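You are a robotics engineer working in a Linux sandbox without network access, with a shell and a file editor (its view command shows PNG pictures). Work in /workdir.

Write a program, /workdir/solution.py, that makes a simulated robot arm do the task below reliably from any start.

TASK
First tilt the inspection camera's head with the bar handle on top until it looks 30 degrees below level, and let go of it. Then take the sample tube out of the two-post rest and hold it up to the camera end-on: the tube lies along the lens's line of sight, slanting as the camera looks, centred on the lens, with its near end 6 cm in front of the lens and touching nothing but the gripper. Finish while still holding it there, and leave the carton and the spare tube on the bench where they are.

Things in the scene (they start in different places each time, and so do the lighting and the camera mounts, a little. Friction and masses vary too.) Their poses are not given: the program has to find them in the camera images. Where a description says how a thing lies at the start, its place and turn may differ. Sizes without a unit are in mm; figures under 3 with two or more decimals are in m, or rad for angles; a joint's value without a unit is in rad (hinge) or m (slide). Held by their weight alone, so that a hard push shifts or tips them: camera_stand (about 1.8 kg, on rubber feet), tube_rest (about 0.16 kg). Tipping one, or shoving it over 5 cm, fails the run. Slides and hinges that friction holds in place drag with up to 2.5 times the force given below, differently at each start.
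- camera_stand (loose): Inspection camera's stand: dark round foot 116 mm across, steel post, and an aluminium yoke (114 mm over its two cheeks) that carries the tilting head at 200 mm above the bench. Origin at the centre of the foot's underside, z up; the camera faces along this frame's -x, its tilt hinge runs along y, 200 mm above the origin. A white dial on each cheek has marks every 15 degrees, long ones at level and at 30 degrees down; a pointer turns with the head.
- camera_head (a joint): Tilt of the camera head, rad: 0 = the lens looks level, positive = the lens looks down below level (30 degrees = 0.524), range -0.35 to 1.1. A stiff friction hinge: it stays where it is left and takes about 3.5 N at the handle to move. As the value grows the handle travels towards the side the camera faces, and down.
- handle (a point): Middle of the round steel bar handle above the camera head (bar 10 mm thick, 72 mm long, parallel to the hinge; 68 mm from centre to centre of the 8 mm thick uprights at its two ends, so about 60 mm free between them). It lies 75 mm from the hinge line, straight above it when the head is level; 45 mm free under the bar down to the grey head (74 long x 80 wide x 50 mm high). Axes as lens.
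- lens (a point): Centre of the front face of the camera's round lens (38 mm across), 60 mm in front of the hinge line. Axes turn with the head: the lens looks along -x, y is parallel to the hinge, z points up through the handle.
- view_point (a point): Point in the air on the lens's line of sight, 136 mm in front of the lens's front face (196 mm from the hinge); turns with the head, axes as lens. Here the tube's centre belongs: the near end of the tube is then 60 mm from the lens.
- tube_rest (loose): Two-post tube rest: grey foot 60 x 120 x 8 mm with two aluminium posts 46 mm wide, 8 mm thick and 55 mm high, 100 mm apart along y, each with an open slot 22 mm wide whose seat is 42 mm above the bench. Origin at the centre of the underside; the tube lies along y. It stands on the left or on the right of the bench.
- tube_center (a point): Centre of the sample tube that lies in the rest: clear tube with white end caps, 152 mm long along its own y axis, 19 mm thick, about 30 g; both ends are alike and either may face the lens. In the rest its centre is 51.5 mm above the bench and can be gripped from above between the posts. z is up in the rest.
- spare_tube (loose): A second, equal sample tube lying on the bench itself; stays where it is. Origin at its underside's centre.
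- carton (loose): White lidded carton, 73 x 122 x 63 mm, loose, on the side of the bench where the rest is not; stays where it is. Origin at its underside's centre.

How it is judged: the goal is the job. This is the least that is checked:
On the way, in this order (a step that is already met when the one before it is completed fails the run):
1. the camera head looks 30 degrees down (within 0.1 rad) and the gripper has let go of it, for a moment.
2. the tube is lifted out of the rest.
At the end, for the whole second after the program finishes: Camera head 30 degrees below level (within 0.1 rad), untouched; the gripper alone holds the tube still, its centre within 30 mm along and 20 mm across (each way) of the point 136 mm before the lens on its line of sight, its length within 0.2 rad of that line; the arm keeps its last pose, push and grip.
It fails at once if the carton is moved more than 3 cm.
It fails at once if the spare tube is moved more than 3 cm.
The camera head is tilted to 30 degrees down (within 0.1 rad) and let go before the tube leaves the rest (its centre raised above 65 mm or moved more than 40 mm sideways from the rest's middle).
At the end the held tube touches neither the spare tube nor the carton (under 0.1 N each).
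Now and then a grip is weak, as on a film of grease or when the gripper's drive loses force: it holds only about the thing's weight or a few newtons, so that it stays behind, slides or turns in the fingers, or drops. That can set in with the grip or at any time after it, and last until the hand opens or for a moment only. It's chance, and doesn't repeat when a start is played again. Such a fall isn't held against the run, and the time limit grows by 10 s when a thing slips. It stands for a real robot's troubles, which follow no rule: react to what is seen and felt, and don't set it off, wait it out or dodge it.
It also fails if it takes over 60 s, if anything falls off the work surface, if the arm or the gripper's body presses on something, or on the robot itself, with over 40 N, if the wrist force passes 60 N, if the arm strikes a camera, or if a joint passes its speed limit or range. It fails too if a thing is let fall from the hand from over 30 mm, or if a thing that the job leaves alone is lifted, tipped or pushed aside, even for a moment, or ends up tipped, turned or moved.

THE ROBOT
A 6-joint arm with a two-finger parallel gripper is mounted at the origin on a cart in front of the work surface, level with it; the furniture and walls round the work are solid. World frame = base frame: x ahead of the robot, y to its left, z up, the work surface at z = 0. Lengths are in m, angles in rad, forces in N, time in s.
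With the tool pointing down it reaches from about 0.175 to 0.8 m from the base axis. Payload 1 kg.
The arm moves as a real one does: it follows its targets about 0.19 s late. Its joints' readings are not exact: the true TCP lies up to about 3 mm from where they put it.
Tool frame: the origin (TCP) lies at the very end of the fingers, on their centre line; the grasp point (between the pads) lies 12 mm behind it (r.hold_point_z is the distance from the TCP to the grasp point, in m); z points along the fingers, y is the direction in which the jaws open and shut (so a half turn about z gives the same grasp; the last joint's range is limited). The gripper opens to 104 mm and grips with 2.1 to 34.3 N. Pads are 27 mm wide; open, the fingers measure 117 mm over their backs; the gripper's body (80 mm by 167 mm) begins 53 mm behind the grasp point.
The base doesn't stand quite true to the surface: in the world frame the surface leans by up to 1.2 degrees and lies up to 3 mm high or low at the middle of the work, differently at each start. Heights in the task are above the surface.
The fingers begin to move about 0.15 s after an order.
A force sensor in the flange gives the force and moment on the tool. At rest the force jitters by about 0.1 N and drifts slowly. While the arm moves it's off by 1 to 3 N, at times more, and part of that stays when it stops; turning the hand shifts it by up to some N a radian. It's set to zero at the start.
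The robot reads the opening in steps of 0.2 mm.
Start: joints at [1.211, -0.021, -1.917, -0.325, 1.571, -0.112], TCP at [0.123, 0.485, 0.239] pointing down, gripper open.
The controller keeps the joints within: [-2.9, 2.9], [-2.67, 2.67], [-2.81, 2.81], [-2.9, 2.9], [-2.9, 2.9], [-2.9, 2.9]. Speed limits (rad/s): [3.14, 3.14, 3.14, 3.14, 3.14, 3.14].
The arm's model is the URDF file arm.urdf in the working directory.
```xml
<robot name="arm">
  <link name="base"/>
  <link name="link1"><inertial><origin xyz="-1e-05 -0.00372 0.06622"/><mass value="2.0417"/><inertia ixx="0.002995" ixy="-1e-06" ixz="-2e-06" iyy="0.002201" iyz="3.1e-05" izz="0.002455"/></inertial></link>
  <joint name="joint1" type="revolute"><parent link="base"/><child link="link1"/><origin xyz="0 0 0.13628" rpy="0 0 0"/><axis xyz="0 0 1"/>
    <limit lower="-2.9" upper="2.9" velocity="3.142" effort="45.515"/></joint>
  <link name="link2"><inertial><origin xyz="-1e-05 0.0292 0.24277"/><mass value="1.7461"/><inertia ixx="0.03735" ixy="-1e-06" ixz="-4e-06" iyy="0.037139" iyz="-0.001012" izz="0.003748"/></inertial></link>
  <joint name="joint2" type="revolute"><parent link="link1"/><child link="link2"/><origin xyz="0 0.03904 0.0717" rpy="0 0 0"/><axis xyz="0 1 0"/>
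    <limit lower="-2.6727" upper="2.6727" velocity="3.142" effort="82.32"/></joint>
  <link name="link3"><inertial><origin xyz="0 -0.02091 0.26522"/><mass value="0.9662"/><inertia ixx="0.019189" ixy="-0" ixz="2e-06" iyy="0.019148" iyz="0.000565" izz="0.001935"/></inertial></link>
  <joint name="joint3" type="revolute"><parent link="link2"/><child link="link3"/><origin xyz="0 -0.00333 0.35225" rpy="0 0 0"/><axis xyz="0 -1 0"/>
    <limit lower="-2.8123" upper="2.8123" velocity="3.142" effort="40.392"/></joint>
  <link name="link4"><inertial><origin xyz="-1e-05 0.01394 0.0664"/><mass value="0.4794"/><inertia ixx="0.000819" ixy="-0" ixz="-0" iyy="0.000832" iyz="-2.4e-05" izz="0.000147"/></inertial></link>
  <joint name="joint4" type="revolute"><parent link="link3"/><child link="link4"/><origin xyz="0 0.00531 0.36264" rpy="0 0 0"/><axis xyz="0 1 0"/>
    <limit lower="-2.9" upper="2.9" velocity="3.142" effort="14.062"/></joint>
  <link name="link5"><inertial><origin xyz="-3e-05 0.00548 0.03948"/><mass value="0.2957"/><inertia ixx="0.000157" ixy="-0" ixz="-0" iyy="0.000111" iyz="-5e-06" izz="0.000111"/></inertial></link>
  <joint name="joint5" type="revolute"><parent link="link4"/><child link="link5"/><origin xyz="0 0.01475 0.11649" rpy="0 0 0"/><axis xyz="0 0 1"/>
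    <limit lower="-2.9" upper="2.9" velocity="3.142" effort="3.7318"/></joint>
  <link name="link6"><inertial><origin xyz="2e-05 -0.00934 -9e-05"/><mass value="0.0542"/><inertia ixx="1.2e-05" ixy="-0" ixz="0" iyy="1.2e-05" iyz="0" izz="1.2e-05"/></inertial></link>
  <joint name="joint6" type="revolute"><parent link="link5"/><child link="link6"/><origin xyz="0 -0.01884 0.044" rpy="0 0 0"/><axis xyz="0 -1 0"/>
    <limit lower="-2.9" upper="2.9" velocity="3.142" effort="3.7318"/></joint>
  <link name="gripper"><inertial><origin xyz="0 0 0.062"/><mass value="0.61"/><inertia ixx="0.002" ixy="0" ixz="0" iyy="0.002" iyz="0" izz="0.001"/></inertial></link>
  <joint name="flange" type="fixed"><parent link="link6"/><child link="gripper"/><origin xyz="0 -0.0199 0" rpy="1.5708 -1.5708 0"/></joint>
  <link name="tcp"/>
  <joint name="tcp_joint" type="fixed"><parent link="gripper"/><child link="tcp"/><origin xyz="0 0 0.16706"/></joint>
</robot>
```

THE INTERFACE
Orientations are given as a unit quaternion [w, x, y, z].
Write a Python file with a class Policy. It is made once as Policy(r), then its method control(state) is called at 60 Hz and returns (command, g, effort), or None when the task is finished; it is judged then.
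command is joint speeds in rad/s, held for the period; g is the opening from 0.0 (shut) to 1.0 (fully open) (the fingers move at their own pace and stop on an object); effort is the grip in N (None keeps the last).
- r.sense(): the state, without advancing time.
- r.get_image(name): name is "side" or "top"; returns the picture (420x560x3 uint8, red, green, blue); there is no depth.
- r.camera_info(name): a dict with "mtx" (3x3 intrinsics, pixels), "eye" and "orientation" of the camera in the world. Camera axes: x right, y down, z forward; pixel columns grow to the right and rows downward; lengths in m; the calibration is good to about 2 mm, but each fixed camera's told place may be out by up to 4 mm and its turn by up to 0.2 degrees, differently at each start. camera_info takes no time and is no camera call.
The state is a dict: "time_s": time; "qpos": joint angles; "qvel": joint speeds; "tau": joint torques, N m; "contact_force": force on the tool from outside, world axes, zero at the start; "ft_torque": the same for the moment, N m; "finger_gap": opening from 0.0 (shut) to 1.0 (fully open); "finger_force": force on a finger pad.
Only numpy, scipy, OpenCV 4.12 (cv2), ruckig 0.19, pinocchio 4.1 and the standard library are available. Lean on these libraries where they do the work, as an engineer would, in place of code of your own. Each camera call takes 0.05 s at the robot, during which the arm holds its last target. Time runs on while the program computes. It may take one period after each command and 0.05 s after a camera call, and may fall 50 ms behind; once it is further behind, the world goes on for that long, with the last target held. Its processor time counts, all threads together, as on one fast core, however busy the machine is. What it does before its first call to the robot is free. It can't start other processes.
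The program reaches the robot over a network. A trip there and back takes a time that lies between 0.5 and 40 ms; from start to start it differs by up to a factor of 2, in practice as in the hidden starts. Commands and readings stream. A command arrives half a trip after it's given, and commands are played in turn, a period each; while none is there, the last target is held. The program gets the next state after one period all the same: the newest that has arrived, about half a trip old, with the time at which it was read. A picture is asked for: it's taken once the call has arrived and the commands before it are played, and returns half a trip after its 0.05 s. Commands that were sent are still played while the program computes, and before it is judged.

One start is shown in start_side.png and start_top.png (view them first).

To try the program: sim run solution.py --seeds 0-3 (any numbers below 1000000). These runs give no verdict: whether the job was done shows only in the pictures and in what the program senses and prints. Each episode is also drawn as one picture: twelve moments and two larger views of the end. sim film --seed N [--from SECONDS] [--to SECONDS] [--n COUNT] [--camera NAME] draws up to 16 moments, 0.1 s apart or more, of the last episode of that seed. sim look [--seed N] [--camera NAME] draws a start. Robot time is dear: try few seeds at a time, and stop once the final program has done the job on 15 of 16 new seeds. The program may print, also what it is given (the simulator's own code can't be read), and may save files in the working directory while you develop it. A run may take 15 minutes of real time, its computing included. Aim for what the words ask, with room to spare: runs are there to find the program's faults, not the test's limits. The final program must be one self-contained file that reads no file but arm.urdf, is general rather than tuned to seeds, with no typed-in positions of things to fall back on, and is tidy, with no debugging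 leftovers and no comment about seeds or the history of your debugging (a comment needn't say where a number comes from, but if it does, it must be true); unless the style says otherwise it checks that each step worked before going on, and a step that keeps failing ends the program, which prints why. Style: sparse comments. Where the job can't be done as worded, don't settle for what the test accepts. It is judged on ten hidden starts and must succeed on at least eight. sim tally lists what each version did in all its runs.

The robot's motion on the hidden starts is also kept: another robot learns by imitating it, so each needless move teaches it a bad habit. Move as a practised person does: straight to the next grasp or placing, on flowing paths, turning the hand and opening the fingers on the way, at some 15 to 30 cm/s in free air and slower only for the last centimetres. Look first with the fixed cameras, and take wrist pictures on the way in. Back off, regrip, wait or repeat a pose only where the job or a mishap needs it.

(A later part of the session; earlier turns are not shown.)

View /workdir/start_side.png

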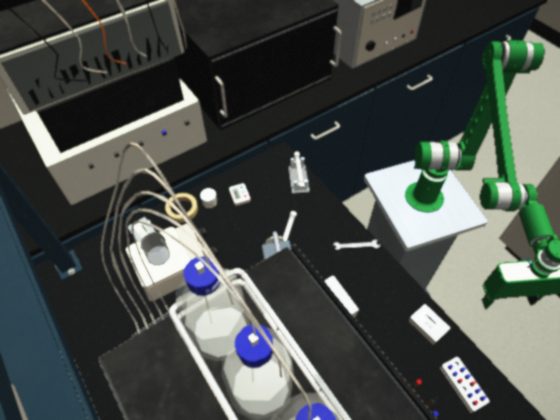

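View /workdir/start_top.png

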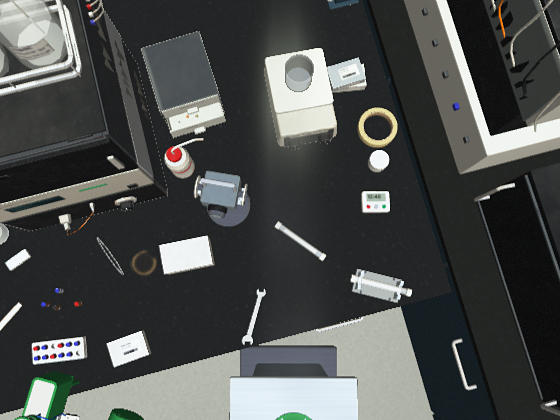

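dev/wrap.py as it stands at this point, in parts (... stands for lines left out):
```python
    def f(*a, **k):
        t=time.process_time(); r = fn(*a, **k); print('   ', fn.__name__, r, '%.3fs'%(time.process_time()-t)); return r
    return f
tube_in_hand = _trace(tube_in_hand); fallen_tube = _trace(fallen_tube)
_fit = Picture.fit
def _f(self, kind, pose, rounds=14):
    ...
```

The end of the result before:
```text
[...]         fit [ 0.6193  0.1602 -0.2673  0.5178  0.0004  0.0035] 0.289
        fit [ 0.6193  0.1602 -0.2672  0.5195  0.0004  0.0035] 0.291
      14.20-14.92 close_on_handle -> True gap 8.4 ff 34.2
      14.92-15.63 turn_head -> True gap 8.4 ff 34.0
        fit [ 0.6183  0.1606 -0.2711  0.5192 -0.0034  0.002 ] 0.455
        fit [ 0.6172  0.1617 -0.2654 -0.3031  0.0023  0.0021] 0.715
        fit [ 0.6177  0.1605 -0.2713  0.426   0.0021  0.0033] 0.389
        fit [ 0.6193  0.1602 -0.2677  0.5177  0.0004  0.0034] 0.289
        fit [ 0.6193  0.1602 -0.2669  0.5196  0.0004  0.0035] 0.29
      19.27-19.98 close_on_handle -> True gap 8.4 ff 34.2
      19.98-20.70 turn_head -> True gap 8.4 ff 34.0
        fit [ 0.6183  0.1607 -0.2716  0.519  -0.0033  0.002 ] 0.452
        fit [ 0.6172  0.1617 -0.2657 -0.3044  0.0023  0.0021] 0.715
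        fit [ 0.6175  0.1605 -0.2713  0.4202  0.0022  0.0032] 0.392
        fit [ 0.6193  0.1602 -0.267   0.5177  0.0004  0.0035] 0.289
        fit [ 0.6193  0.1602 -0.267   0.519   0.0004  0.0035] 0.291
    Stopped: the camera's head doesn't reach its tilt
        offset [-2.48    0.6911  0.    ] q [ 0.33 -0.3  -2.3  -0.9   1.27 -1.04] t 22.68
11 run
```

```bash
cd /workdir; cat > dev/ff.py <<'E'
import sys,pickle,numpy as np
for s in sys.argv[1:]:
    log,ex=pickle.load(open(f'dev/data/r{s}.pkl','rb'))
    o=[]
    for ph in('turn_head','present'):
        L=[l for l in log if l['ph']==ph][8:]
        if L: o.append('%s ff %.1f..%.1f gap %.1f..%.1f'%(ph,min(l['finger_force'] for l in L),max(l['finger_force'] for l in L),104*min(l['finger_gap'] for l in L),104*max(l['finger_gap'] for l in L)))
    print(s,*o)
E
python3 dev/ff.py $(seq 0 15); python3 dev/e2.py 7 6 12 10
```

View /workdir/pics/z.png

```text
0 turn_head ff 34.0..34.1 gap 8.2..8.6 present ff 20.0..20.0 gap 23.8..23.8
1 turn_head ff 34.0..34.0 gap 8.4..8.4 present ff 19.9..19.9 gap 18.9..18.9
2 turn_head ff 34.0..34.2 gap 8.4..8.6 present ff 20.0..20.0 gap 18.9..18.9
3 turn_head ff 34.0..34.1 gap 8.0..8.2 present ff 20.0..20.0 gap 20.0..20.0
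4 turn_head ff 34.0..34.0 gap 8.2..8.2 present ff 20.0..20.0 gap 18.7..18.7
5 turn_head ff 34.0..34.1 gap 8.2..8.4 present ff 19.7..19.7 gap 20.8..20.8
6 turn_head ff 34.0..34.0 gap 8.2..8.4 present ff 20.0..20.0 gap 18.7..18.7
7 turn_head ff 34.0..34.0 gap 8.2..8.4 present ff 20.0..20.0 gap 18.9..18.9
8 turn_head ff 34.0..34.1 gap 8.0..8.2 present ff 20.0..20.0 gap 18.7..18.7
9 turn_head ff 34.0..34.2 gap 8.2..8.4 present ff 20.0..20.0 gap 18.7..18.7
10 turn_head ff 34.0..34.2 gap 8.2..8.4 present ff 20.0..20.0 gap 18.7..18.7
11 turn_head ff 34.0..34.1 gap 8.0..8.2 present ff 20.0..20.0 gap 18.7..18.7
12 turn_head ff 34.0..34.1 gap 8.2..8.4 present ff 20.0..20.0 gap 18.7..18.7
13 turn_head ff 34.0..34.4 gap 8.4..8.8 present ff 20.0..20.0 gap 24.4..24.4
14 turn_head ff 34.0..34.0 gap 8.4..8.4 present ff 20.0..20.0 gap 18.7..18.7
15 turn_head ff 34.0..34.3 gap 8.4..8.6
7 (np.float64(0.0), np.float64(-0.07500000000000007), np.float64(0.0014650990822345274))
6 (np.float64(-0.0029999999999999957), np.float64(-0.07500000000000007), np.float64(0.0017568647167600917))
12 (np.float64(-0.005999999999999998), np.float64(-0.07500000000000007), np.float64(-0.0017678524965927004))
10 (np.float64(-0.008999999999999994), np.float64(-1.1102230246251565e-16), np.float64(-0.0007311273204203176))
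```

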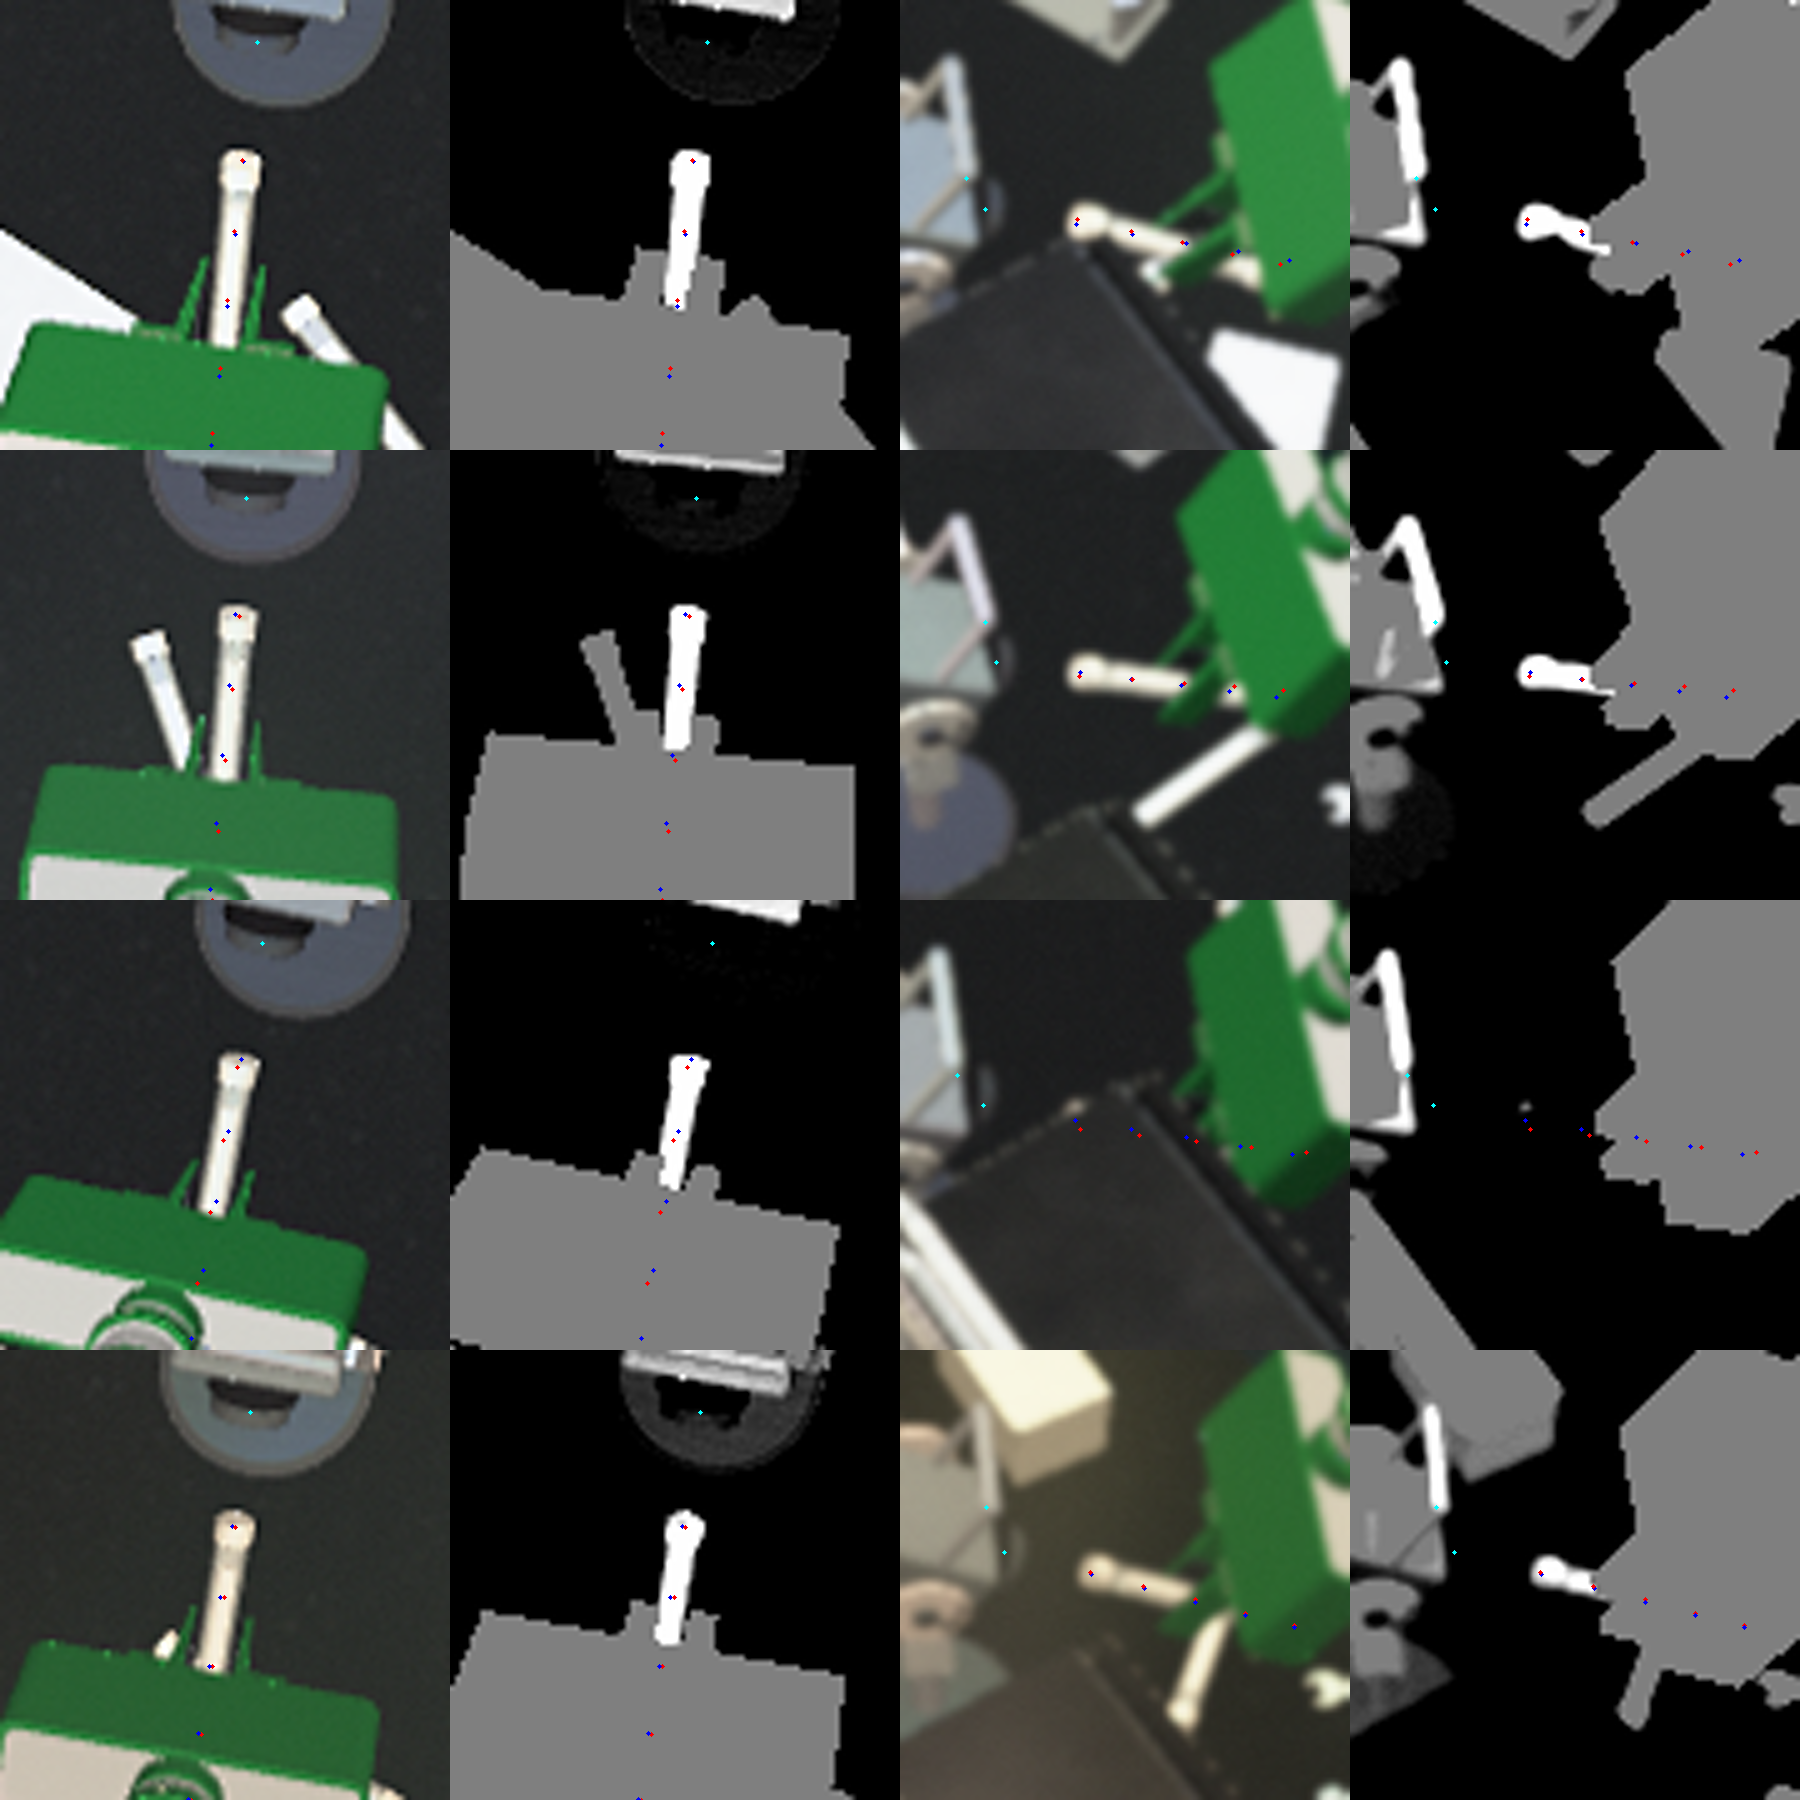

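```bash
cd /workdir; python3 - <<'E'
s=open('solution.py').read()

a=s.index("def tube_points");b=s.index("# ---------------------------------------------------------------- arm")
s=s[:a]+'''def strip(centres, axes, across, along, aside):
    """Grids of points on tubes, indexed by (..., distance along, distance aside)."""
    line = centres[..., None, :] + along[:, None] * axes[..., None, :]
    return line[..., None, :] + np.array(aside)[:, None] * across


def held_axis(hand, twist):
    return np.multiply.outer(np.cos(twist), hand[:, 0]) - np.multiply.outer(np.sin(twist), hand[:, 2])


def held_twist(side, grasp, hand):
    """How far the tube has turned between the pads, from its centre line in the side view; None if unclear."""
    along, aside = np.arange(-0.075, 0.076, 0.003), np.arange(-0.016, 0.0161, 0.001)
    shifts, best = np.arange(-0.018, 0.019, 0.003), (0, None)
    for twist in np.linspace(-0.9, 0.9, 13):
        axis = held_axis(hand, twist)
        across = unit(np.cross(side.eye - grasp, axis))
        cuts = side.sample(side.white, strip(grasp + shifts[:, None] * across, axis, across, along, aside))
        peak = cuts.max(axis=2)
        profile = np.clip(cuts / (peak[..., None] + 1) - 0.5, 0, 0.25) * 4
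        width = profile.sum(axis=2)
        # Only cuts that show the tube's whole width against dark on both sides count.
        whole = (peak > WHITE) & (profile[..., 0] + profile[..., -1] == 0) & (width > 10) & (width < 20)
        for usable, widths, rows in zip(whole, width, profile):
            if usable.sum() < 10:
                continue
            usable = usable & (np.abs(widths - np.median(widths[usable])) < 2.5)
            t, middle = along[usable], rows[usable] @ aside / widths[usable]
            if len(t) < 10:
                continue
            slope, intercept = theilslopes(middle, t)[:2]
            on_line = np.abs(middle - slope * t - intercept) < 0.001
            merit = on_line.sum() - abs(slope) - 100 * abs(np.median(middle))
            if on_line.sum() >= 10 and merit > best[0]:
                slope = np.polyfit(t[on_line], middle[on_line], 1)[0]
                best = merit, twist + np.arctan(slope / (held_axis(hand, twist + np.pi / 2) @ across))
    return best[1]


def held_place(top, before, grasp, hand, twist):
    """How far the top camera sees the tube's centre along its axis and aside from the grasp point, or None."""
    slides, shifts = np.linspace(-0.06, 0.06, 61), np.linspace(-0.014, 0.014, 15)
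    axis = held_axis(hand, twist)
    centres = grasp + slides[:, None, None] * axis + shifts[:, None] * hand[:, 1]
    # The slanting end face makes the outline a little longer than the axis.
    along = np.linspace(-1, 1, 78) * (TUBE_HALF + 0.002)
    score = top.sample(top.new_white(before), strip(centres, axis, hand[:, 1], along, [-0.007, 0, 0.007]))
    score = score.sum(axis=(2, 3)) - 80 * np.abs(slides)[:, None]
    if score.max() < 20:
        return None
    weights = np.exp((score - score.max()) / 2)
    return weights.sum(axis=1) @ slides / weights.sum(), weights.sum(axis=0) @ shifts / weights.sum()


def tube_in_rest(top, last):
    """Pose of the tube if it lies in the rest: white all along, and sticking out over the dark bench."""
    x, y, yaw, slide = last
    across, axis = rot("z", yaw).T[:2]
    starts = [[x + d * axis[0], y + d * axis[1], yaw, slide + d] for d in (0, -0.018, 0.018)]
    pose = top.best_fit(TUBE_IN_REST, starts, PART_HIDDEN_FIT)
    if pose is None:
        return None
    across, axis = rot("z", pose[2]).T[:2]
    pts = strip(np.r_[pose[:2], REST_Z], axis, across, np.linspace(-0.072, 0.072, 49), [-0.018, 0, 0.018])
    visible = top.sample(top.clear.astype(np.float32), pts).min(axis=1) > 0.99
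    white = top.sample(top.white, pts)[visible]
    sticking_out = (white[:, 1] > WHITE) & (white[:, [0, 2]].max(axis=1) < 0.7 * WHITE)
    return pose if sticking_out.sum() >= 3 and np.mean(white[:, 1] > WHITE) > 0.93 else None


def fallen_tube(top, before, spare, least_seen):
    """Pose of a tube that has newly appeared on the bench, or None."""
    evidence = top.new_white(before)
    rows, cols = np.nonzero(cv2.blur(evidence, (3, 3)) > 0.7)
    places = [top.on_plane(uv, TUBE_RADIUS) for uv in list(zip(cols, rows))[::len(rows) // 600 + 1]]
    places = np.array([place for place in places if in_reach(place)])
    if not len(places):
        return None
    along, best, pose = np.linspace(-0.074, 0.074, 38), least_seen, None
    for yaw in np.arange(60) * np.pi / 60:
        across, axis = rot("z", yaw).T[:2]
        seen = top.sample(evidence, strip(places, axis, across, along, [-0.017, -0.004, 0.004, 0.017]))
        score = seen[..., 1:3].mean(axis=(1, 2)) - 0.5 * seen[..., [0, 3]].clip(0).mean(axis=(1, 2))
        if spare is not None and abs(np.sin(yaw - spare[2])) < 0.3:
            score[np.linalg.norm(places[:, :2] - spare[:2], axis=1) < 0.014] = 0
        if score.max() > best:
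            best, pose = score.max(), np.r_[places[score.argmax(), :2], yaw]
    if pose is None:
        return None
    refined, misfit = top.fit(LYING_TUBE, pose)
    return refined if misfit < GOOD_FIT and np.linalg.norm(refined[:2] - pose[:2]) < 0.01 else pose


def roomiest_grip(top, pose):
    """The distance from a lying tube's centre at which the fingers find bare bench on both sides."""
    across, axis = rot("z", pose[2]).T[:2]
    places, aside = np.linspace(-0.045, 0.045, 19), np.arange(0.016, 0.034, 0.003)
    centres = np.r_[pose[:2], TUBE_RADIUS] + places[:, None] * axis
    white = top.sample(top.white, strip(centres, axis, across, np.linspace(-0.02, 0.02, 11), np.r_[-aside, aside]))
    return places[np.argmin((white > 0.7 * WHITE).mean(axis=(1, 2)) + 0.3 * np.abs(places))]


'''+s[b:]

s=s.replace("from scipy.spatial.transform import Rotation\n","from scipy.spatial.transform import Rotation\nfrom scipy.stats import theilslopes\n")
s=s.replace("GOOD_FIT, POOR_FIT = 0.28, 0.42","GOOD_FIT, POOR_FIT, PART_HIDDEN_FIT = 0.28, 0.42, 0.6\nWHITE = 130")
s=s.replace("        self.eye = np","        self.white = self.rgb.min(axis=2)\n        self.eye = np")
s=s.replace("def best_fit(self, kind, poses):","def best_fit(self, kind, poses, worst=POOR_FIT):").replace("best, least = None, POOR_FIT","best, least = None, worst")
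s=s.replace('''        now, then = self.rgb.min(axis=2), before.rgb.min(axis=2)
        white = np.clip((now - 120) / 40, -1, 1)
        changed = np.clip((now - then - 15) / 40, 0, 1)
''','''        white = np.clip((self.white - WHITE + 10) / 40, -1, 1)
        changed = np.clip((self.white - before.white - 15) / 40, 0, 1)
''')
s=s.replace('''.reshape(-1, pts.shape[-2], 2)
        return cv2.remap''','''.reshape(len(pts), -1, 2)
        return cv2.remap''')

a=s.index("class Policy:")
s=s[:a]+'''class Policy:
    def __init__(self, r):
        self.r = r
        self.arm = Arm(r.hold_point_z)
        self.q = START_JOINTS.copy()
        self.trail = deque(maxlen=45)
        self.opening, self.effort = FULL_OPENING, HANDLE_EFFORT
        self.state = None
        self.force_zero = np.zeros(3)
        self.free_radius = FREE_RADIUS
        self.first = self.stand = self.rest = self.pick_pose = None
        # Add to a place seen by the top camera to get the place the arm must go to.
        self.offset = np.zeros(3)
        # The held tube's centre along its axis from the grasp point, and its turn between the pads.
        self.slide = self.twist = 0.0
        self.steps = self.job()

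    def control(self, state):
        self.state = state
        self.force_zero += (state["contact_force"] - self.force_zero) * DT / 0.8
        before = self.q
        try:
            next(self.steps)
        except StopIteration:
            return None
        except Failure as failure:
            print(f"Stopped: {failure}")
            return None
        self.trail.append(self.q)
        return (self.q - before) / DT, self.opening / FULL_OPENING, self.effort

    def job(self):
        self.first = top = self.look("top")
        self.stand = top.best_fit(STAND, top.candidates(STAND, 3))
        self.rest = top.best_fit(TUBE_IN_REST, top.candidates(TUBE_IN_REST, 3))
        if self.stand is None or self.rest is None:
            raise Failure("the camera stand or the tube in its rest can't be seen")
        yield from self.tilt_head()
        tube = np.r_[self.rest[:2], REST_Z], self.rest[2], 0.0
        leave = -0.06 * self.arm.pose(self.q)[1][:, 2]
        for _ in range(TRIES):
            if (yield from self.pick(*tube, leave)):
                if (yield from self.present()):
                    print("Done: the tube is held before the lens")
                    return
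                if not self.tube_gone():
                    yield from self.put_back()
            tube = yield from self.find_tube_again()
            leave = np.zeros(3)
        raise Failure("the tube can't be picked up and kept in the grip")

    # ------------------------------------------------------------ senses

    @property
    def gap(self):
        return self.state["finger_gap"] * FULL_OPENING

    def look(self, name):
        solids = self.arm.solids(self.state["qpos"], self.gap)
        return Picture(self.r.get_image(name), self.r.camera_info(name), solids)

    def see_head(self, top, tilts):
        """Update the stand's pose from a picture, trying each of the likely tilts."""
        pose = top.best_fit(STAND, [np.r_[self.stand[:3], tilt, self.stand[4:]] for tilt in tilts], PART_HIDDEN_FIT)
        if pose is not None:
            self.stand = pose
        return pose is not None

    def head_at_goal(self, tolerance=0.04):
        return abs(self.stand[3] - GOAL_TILT) < tolerance

    def head_frame(self, tilt):
        return np.r_[self.stand[:2], HINGE_Z] + self.offset, rot("z", self.stand[2]) @ rot("y", -tilt)

    def bumped(self):
        return np.linalg.norm(self.state["contact_force"] - self.force_zero) > BUMP_FORCE

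    def firm(self):
        return self.state["finger_force"] > 0.5 * self.effort

    def grips_handle(self):
        return self.firm() and abs(self.gap - BAR_WIDTH) < 0.0035

    def tube_gone(self):
        return self.gap < 2 * TUBE_RADIUS - 0.004

    # ------------------------------------------------------------ motion

    def wait(self, seconds, until=lambda: False):
        for _ in range(round(seconds / DT)):
            if until():
                return True
            yield
        return until()

    def settle(self):
        yield from self.wait(ARM_LAG)
        yield from self.wait(0.4, lambda: np.abs(self.state["qvel"]).max() < 0.025)

    def follow(self, poses, speed=SPEED, stop=lambda: False):
        """Run through the poses. Returns False if stop() or a bump ended the move early."""
        joints = [self.q]
        for pose in poses[1:]:
            joints.append(self.arm.joints(*pose, joints[-1]))
            if joints[-1] is None:
                raise Failure("a pose is out of the arm's reach")
        legs = [np.hypot(np.linalg.norm(b[0] - a[0]), TURN_RADIUS * turn_between(a[1], b[1])) + 1e-7
                for a, b in zip(poses, poses[1:])]
        legs = np.maximum(legs, np.abs(np.diff(joints, axis=0)).max(axis=1) * speed / JOINT_SPEED)
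        length = np.r_[0, np.cumsum(legs)]
        spline = CubicSpline(length, joints)
        at = pace = 0.0
        for goal in time_law(length[-1], speed):
            if self.bumped():
                yield from self.back_off()
                return False
            if stop():
                for step in np.linspace(pace, 0, 2 + round(pace / DT / BRAKING / DT))[1:]:
                    at = min(at + step, length[-1])
                    self.q = spline(at)
                    yield
                return False
            pace, at = goal - at, goal
            self.q = spline(at)
            yield
        return True

    def back_off(self):
        print("The hand bumped into something and backs off")
        for q in list(self.trail)[::-1]:
            self.q = q
            yield
        yield from self.settle()

    def shift(self, position, turn, speed=SPEED, stop=lambda: False):
        here, now = self.arm.pose(self.q)
        return (yield from self.follow(flowing_path([here, position], now, turn, samples=12), speed, stop))

    def stand_clearance(self, poses, with_tube):
        """Least distance from the hand to an upright cylinder round the stand."""
        grid = np.mgrid[-1:1:3j, -1:1:7j, -1:1:3j].reshape(3, -1).T
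        pts = [solid.mean(axis=0) + grid * np.ptp(solid, axis=0) / 2 for solid in HAND]
        pts = np.vstack(pts + [box((0, 0, 0), (152, 19, 19) if with_tube else (27, 64, 24))])
        world = np.array([pts @ turn.T + p for p, turn in poses]) - self.head_frame(0)[0]
        return np.maximum(np.hypot(world[..., 0], world[..., 1]) - 0.065, world[..., 2] - 0.08).min(axis=1)

    def travel(self, position, turn, leave, enter, with_tube=False, stop=lambda: False):
        """Leave and enter along the given offsets, and bow out between them if the stand is in the way."""
        here, now = self.arm.pose(self.q)
        middle = (here + leave + position + enter) / 2
        away = unit((middle - self.head_frame(0)[0]) * [1, 1, 0])
        start = [here + share * leave for share in ((0, 0.55, 1) if leave.any() else (0,))]
        end = [position + share * enter for share in ((1, 0.55, 0) if enter.any() else (0,))]
        best, best_room = None, -np.inf
        for bow in np.arange(8) * 0.025:
            poses = flowing_path(start + [middle + bow * away] + end, now, turn,
                                 0.4 * np.linalg.norm([leave, enter], axis=1))
            room = self.stand_clearance(poses, with_tube)
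            # Near its ends a path can't be roomier than the ends themselves.
            wanted = np.min([room[k] - 0.008 + 0.3 * np.linalg.norm([p - poses[k][0] for p, _ in poses], axis=1)
                             for k in (0, -1)], axis=0).clip(max=0.03)
            if (room - wanted).min() > best_room:
                best, best_room = poses, (room - wanted).min()
            if best_room >= 0:
                break
        return (yield from self.follow(best, stop=stop))

    def feel_down(self, position, turn):
        """Lower slowly towards the position until something is touched, then take the load off."""
        yield from self.settle()
        zero = self.state["contact_force"][2]
        if not (yield from self.shift(position, turn, 0.02, lambda: self.state["contact_force"][2] - zero > 2.5)):
            yield from self.shift(self.arm.pose(self.state["qpos"])[0] + 0.001 * UP, turn)

    def release(self, opening):
        held = self.gap
        self.opening = opening
        if not (yield from self.wait(1.5, lambda: self.gap > min(held + 0.004, opening - 0.002))):
            raise Failure("the fingers don't open")

    # ------------------------------------------------------------ the head

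    def handle_pose(self, tilt):
        """The jaws take the bar together with one upright, which gives them leverage on the hinge.

        Pushing on the round bar alone would rock the stand when the hinge is stiff.
        """
        hinge, head = self.head_frame(tilt)
        return hinge + head @ HANDLE_GRIP, head @ JAWS_X

    def tilt_head(self):
        """Ends with the head at its goal and the fingers opening."""
        self.opening = HANDLE_OPENING
        for _ in range(TRIES):
            position, turn = self.handle_pose(self.stand[3])
            arrived = yield from self.travel(position, turn, np.zeros(3), -0.085 * turn[:, 2])
            if arrived and (yield from self.work_handle()):
                yield from self.release(TUBE_OPENING)
                return
            yield from self.release(HANDLE_OPENING)
            position, turn = self.arm.pose(self.q)
            hinge, head = self.head_frame(0.0)
            yield from self.travel(hinge + head @ [-0.14, 0, 0.11], head @ JAWS_X, -0.07 * turn[:, 2], np.zeros(3))
            yield from self.settle()
            if not self.see_head(self.look("top"), np.linspace(-0.2, 0.7, 6)):
                raise Failure("the camera's head can't be seen")
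            if self.head_at_goal():
                return
        raise Failure("the camera's head doesn't reach its tilt")

    def work_handle(self):
        """With the fingers round the handle, grip and tilt until the picture shows the goal."""
        at, play = self.stand[3], HANDLE_PLAY
        for _ in range(TRIES):
            held = self.grips_handle() or (yield from self.close_on_handle())
            if held:
                missing = GOAL_TILT - self.stand[3]
                goal = at + missing + play * np.sign(missing)
                held = yield from self.turn_head(at, goal)
                at, play = goal, 0.0
            tilts = [GOAL_TILT] if held else np.linspace(self.stand[3], GOAL_TILT, 5)
            if not self.see_head(self.look("top"), tilts):
                return False
            if self.head_at_goal():
                return True
            if not held or abs(at - self.stand[3]) > 0.15:
                print("The grip on the handle gave way; gripping again")
                yield from self.release(HANDLE_OPENING)
                at, play = self.stand[3], HANDLE_PLAY
                yield from self.shift(*self.handle_pose(at))
                yield from self.settle()
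        return False

    def close_on_handle(self):
        """Close gently; the gap at which one finger touches first tells how far off centre the hand is."""
        hand = self.arm.pose(self.q)[1]
        moments, touched = deque(maxlen=8), False
        self.effort = HANDLE_EFFORT
        for _ in range(round(1.2 / DT)):
            self.opening = max(0.0, self.opening - 0.07 * DT)
            moments.append(self.state["ft_torque"] @ hand[:, 0])
            jump = moments[-1] - np.median(moments)
            if not touched and abs(jump) > 0.12:
                touched = True
                self.offset -= np.sign(jump) * np.clip((self.gap - BAR_WIDTH) / 2, 0, 0.012) * hand[:, 1] * [1, 1, 0]
            if self.grips_handle():
                self.opening = 0.0
                return True
            yield
        return False

    def turn_head(self, start, end):
        """Swing the hand about the hinge, easing onto the arc from wherever it is."""
        off_arc = self.arm.pose(self.q)[0] - self.handle_pose(start)[0]
        poses = []
        for u in np.linspace(0, 1, 30):
            position, turn = self.handle_pose(start + u * (end - start))
            poses.append((position + off_arc * (1 - smoothstep(4 * u)), turn))
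        done = yield from self.follow(poses, 0.12, lambda: not self.grips_handle())
        yield from self.settle()
        return done and self.grips_handle()

    # ------------------------------------------------------------ the tube

    def tube_grasp(self, position, yaw, most_lean):
        """The hand's turn for the tube: least turning, leaning about the tube only if its body needs room."""
        now = self.arm.pose(self.q)[1]
        final = self.head_frame(GOAL_TILT)[1] @ JAWS_Y

        def cost(option):
            lean, turn = option
            bearing = np.arctan2(position[1], position[0])
            wrist = np.angle(complex(*turn[:2, 0]) * np.exp(-1j * bearing))
            reach = np.linalg.norm((np.vstack(HAND) @ turn.T + position)[:, :2], axis=1).max()
            room = self.stand_clearance([(position, turn)], False)[0]
            crowding = max(reach - self.free_radius, 0) + max(0.015 - room, 0)
            return (1.2 * turn_between(now, turn) + turn_between(turn, final) + 4 * abs(lean) + 200 * crowding
                    + 100 * (abs(wrist) > JOINT_RANGE[5] - 0.3))

        return min(((lean, rot("z", yaw) @ rot("y", lean) @ JAWS_X @ flip)
                    for lean in np.linspace(-most_lean, most_lean, 15) for flip in (np.eye(3), HALF_TURN)), key=cost)[1]

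    def pick(self, centre, yaw, off_centre, leave):
        on_bench = centre[2] < REST_Z / 2
        centre = centre + self.offset
        position = centre + off_centre * rot("z", yaw)[:, 1]
        turn = self.tube_grasp(position, yaw, 0.15 if on_bench else 0.5)
        self.slide, self.twist = (centre - position) @ turn[:, 0], 0.0
        position = position + (0.014 * UP if on_bench else TUBE_DEPTH * turn[:, 2])
        self.opening = opening = 0.04 if on_bench else TUBE_OPENING
        here, now = self.arm.pose(self.q)
        if np.linalg.norm(np.cross(position - here, turn[:, 2])) < 0.012 and turn_between(now, turn) < 0.15:
            arrived = yield from self.shift(position, turn)
        else:
            arrived = yield from self.travel(position, turn, leave, -0.1 * turn[:, 2])
        if not arrived:
            self.free_radius -= 0.02
            return False
        if on_bench:
            yield from self.feel_down(position - 0.024 * UP, turn)
        self.pick_pose = self.arm.pose(self.q)
        self.effort = TUBE_EFFORT
        for _ in range(2):
            for _ in range(round(1.0 / DT)):
                self.opening = max(0.0, self.opening - 0.1 * DT)
                if self.tube_gone():
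                    return False
                if self.firm() and self.gap < 3 * TUBE_RADIUS:
                    self.opening = 0.0
                    return True
                yield
            print("The grip on the tube is not firm; gripping again")
            yield from self.release(opening)
        return False

    def show_pose(self, aside=0.0):
        hinge, head = self.head_frame(self.stand[3])
        turn = head @ JAWS_Y @ rot("y", -self.twist)
        return hinge - (VIEW_DISTANCE + self.slide) * head[:, 0] + TUBE_DEPTH * turn[:, 2] - aside * turn[:, 1], turn

    def present(self):
        """Carry the tube to the lens and correct the hand's pose until the pictures agree."""
        position, turn = self.show_pose()
        lift = (CARRY_Z - self.arm.pose(self.q)[0][2]) * UP
        if not (yield from self.travel(position, turn, lift, -0.035 * turn[:, 2], True, self.tube_gone)):
            return False
        for attempt in range(TRIES):
            yield from self.settle()
            if self.tube_gone():
                return False
            top, side = self.look("top"), self.look("side")
            position, hand = self.arm.pose(self.q)
            grasp = position - TUBE_DEPTH * hand[:, 2] - self.offset
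            twist = held_twist(side, grasp, hand)
            if twist is not None and abs(twist - self.twist) > 0.09:
                self.twist = twist
            place = held_place(top, self.first, grasp, hand, self.twist)
            if self.see_head(top, [self.stand[3]]) and not self.head_at_goal(0.08):
                raise Failure("the camera's head is no longer at its tilt")
            yield from self.wait(3 * DT)
            if self.tube_gone():
                return False
            if place is None:
                print("The held tube can't be made out in the picture; going by the grip alone")
                return self.firm()
            moved, (self.slide, aside) = abs(place[0] - self.slide), place
            # Unless the side view tells them apart, a long slide could as well be a turn.
            if abs(self.twist) > 0.4 or moved > (0.018 if twist is None else 0.05):
                return False
            goal, turn = self.show_pose(aside)
            miss = hand.T @ (goal - position)
            if abs(miss[0]) > 0.010 or np.hypot(miss[1], miss[2]) > 0.006 or turn_between(hand, turn) > 0.08:
                if not (yield from self.shift(goal, turn, 0.1, self.tube_gone)):
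                    return False
            elif (attempt == 0 and self.firm()) or (attempt > 0 and moved < 0.003):
                return True
        return False

    def put_back(self):
        """Lay a tube that has shifted in the fingers down where it was picked up."""
        print("The tube has shifted in the fingers; putting it down to grip it anew")
        position, turn = self.pick_pose
        position = position - np.clip(self.slide, -0.02, 0.02) * turn[:, 0]
        turn = turn @ rot("y", -np.clip(self.twist, -0.5, 0.5))
        above = position + 0.03 * UP
        leave, enter = 0.035 * UP, (CARRY_Z + 0.02 - above[2]) * UP
        if (yield from self.travel(above, turn, leave, enter, True, self.tube_gone)):
            yield from self.feel_down(position - 0.002 * UP, turn)

    def find_tube_again(self):
        """Look for the tube in the rest and on the bench, moving the arm out of the view if need be."""
        print("Looking for the tube again")
        yield from self.release(TUBE_OPENING)
        position, turn = self.arm.pose(self.q)
        if position[2] < REST_Z + 0.02:
            yield from self.shift(position - 0.06 * turn[:, 2], turn)
        spare = self.first.best_fit(LYING_TUBE, self.first.candidates(LYING_TUBE, 3))
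        bearing = np.arctan2(position[1], position[0])
        aside = bearing + (0.75 if bearing < 0.35 else -0.75)
        for vantage, least_seen in ((None, 0.85), (aside, 0.6), (START_JOINTS[0], 0.35)):
            if vantage is not None:
                lift = max(CARRY_Z - self.arm.pose(self.q)[0][2], 0) * UP
                swing = rot("z", vantage)
                yield from self.travel(swing @ [0.37, 0, 0.18], swing @ JAWS_Y, lift, np.zeros(3))
            yield from self.settle()
            top = self.look("top")
            pose = tube_in_rest(top, self.rest)
            if pose is not None:
                self.rest = pose
                return np.r_[pose[:2], REST_Z], pose[2], 0.0
            pose = fallen_tube(top, self.first, spare, least_seen)
            if pose is not None:
                return np.r_[pose[:2], TUBE_RADIUS], pose[2], roomiest_grip(top, pose)
        raise Failure("the tube can't be found again")
'''
s=s.replace("ARM_LAG = 0.3\nSPEED = 0.28\n","ARM_LAG = 0.25\nSPEED = 0.28\nJOINT_SPEED = 1.8\nBRAKING = 1.2\n").replace("TUBE_EFFORT = 20.0\n","TUBE_EFFORT = 20.0\nCARRY_Z = 0.135\n")
open('solution.py','w').write(s)

w=open('dev/wrap.py').read()
w=w.replace("tube_in_hand = _trace(tube_in_hand); fallen_tube = _trace(fallen_tube)","for _n in 'held_twist held_place fallen_tube tube_in_rest roomiest_grip'.split(): globals()[_n]=_trace(globals()[_n])").replace("touch_down","feel_down")
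open('dev/wrap.py','w').write(w)
E
cat > dev/t4.py <<'E'
import sys,pickle,time;sys.path.insert(0,'.')
from solution import *
A=Arm(.0115)
for s in range(15):
    log,ex=pickle.load(open(f'dev/data/r{s}.pkl','rb'));pics=ex['pics']
    mk=lambda p:Picture(p[2],p[3],A.solids(p[4],p[5]))
    first=mk(pics[0]);top,side=[mk(p) for p in pics[-2:]];p=pics[-1]
    g,R=A.pose(p[6]);g=g-TUBE_DEPTH*R[:,2]-p[7];t=time.process_time();tw=held_twist(side,g,R);t1=time.process_time()
    f=lambda x:None if x is None else np.round(x,3)
    print(s,f(tw),[f(held_twist(side,g,R@rot('y',a))) for a in(-.5,.25)],f(held_place(top,first,g,R,0.)),round(t1-t,3),'rest full',tube_in_rest(first,ex['rp']) is not None,'empty',tube_in_rest(top,ex['rp']),'fallen',fallen_tube(top,first,None,.35))
E
OMP_NUM_THREADS=1 python3 dev/t4.py
```

```text
0 0.033 [np.float64(0.516), np.float64(-0.234)] [-0.006 -0.002] 0.036 rest full True empty None fallen [ 0.49392507 -0.00970843  1.20427718]
1 -0.006 [np.float64(0.529), np.float64(-0.221)] [-0.005 -0.005] 0.03 rest full True empty None fallen [0.48522859 0.045712   1.88495559]
2 0.011 [np.float64(0.531), np.float64(-0.219)] [-0.002 -0.002] 0.027 rest full True empty None fallen [0.45894601 0.0861497  1.36776524]
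3 0.046 [np.float64(0.529), np.float64(-0.221)] [0.004 0.006] 0.037 rest full True empty None fallen [ 0.49438245 -0.06579681  1.59529139]
4 -0.018 [np.float64(0.477), np.float64(-0.273)] [-0.001 -0.002] 0.032 rest full True empty None fallen [0.4596383  0.00409523 1.30899694]
5 0.061 [np.float64(0.546), np.float64(-0.204)] [-0.002 -0.   ] 0.04 rest full True empty None fallen None
6 0.014 [np.float64(0.537), np.float64(-0.213)] [0.001 0.002] 0.036 rest full True empty None fallen [0.46051966 0.02184945 1.50364589]
7 0.046 [np.float64(0.548), np.float64(-0.202)] [0.004 0.002] 0.032 rest full True empty None fallen [0.47768807 0.11251107 1.47183055]
8 0.02 [np.float64(0.523), np.float64(-0.227)] [-0.001  0.004] 0.024 rest full True empty None fallen [0.49642656 0.06035437 1.74578006]
9 -0.016 [np.float64(0.52), np.float64(-0.23)] [0.001 0.004] 0.035 rest full True empty None fallen [ 0.46485033 -0.00833899  1.7096747 ]
10 0.006 [np.float64(0.524), np.float64(-0.226)] [-0.006 -0.   ] 0.031 rest full True empty None fallen [0.46664465 0.05596114 1.41371669]
11 0.047 [np.float64(0.527), np.float64(-0.223)] [0.    0.004] 0.03 rest full True empty None fallen [0.44056924 0.12158509 1.32739204]
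12 None [None, None] [-0.002 -0.002] 0.014 rest full True empty None fallen [0.52072784 0.14319474 1.41371669]
13 0.039 [np.float64(0.497), np.float64(-0.253)] [-0.001 -0.003] 0.033 rest full True empty None fallen [ 0.50644024 -0.00439359  1.43088543]
14 0.028 [None, None] [-0.006 -0.001] 0.019 rest full True empty None fallen [ 0.50914752 -0.04153772  1.78023584]
```

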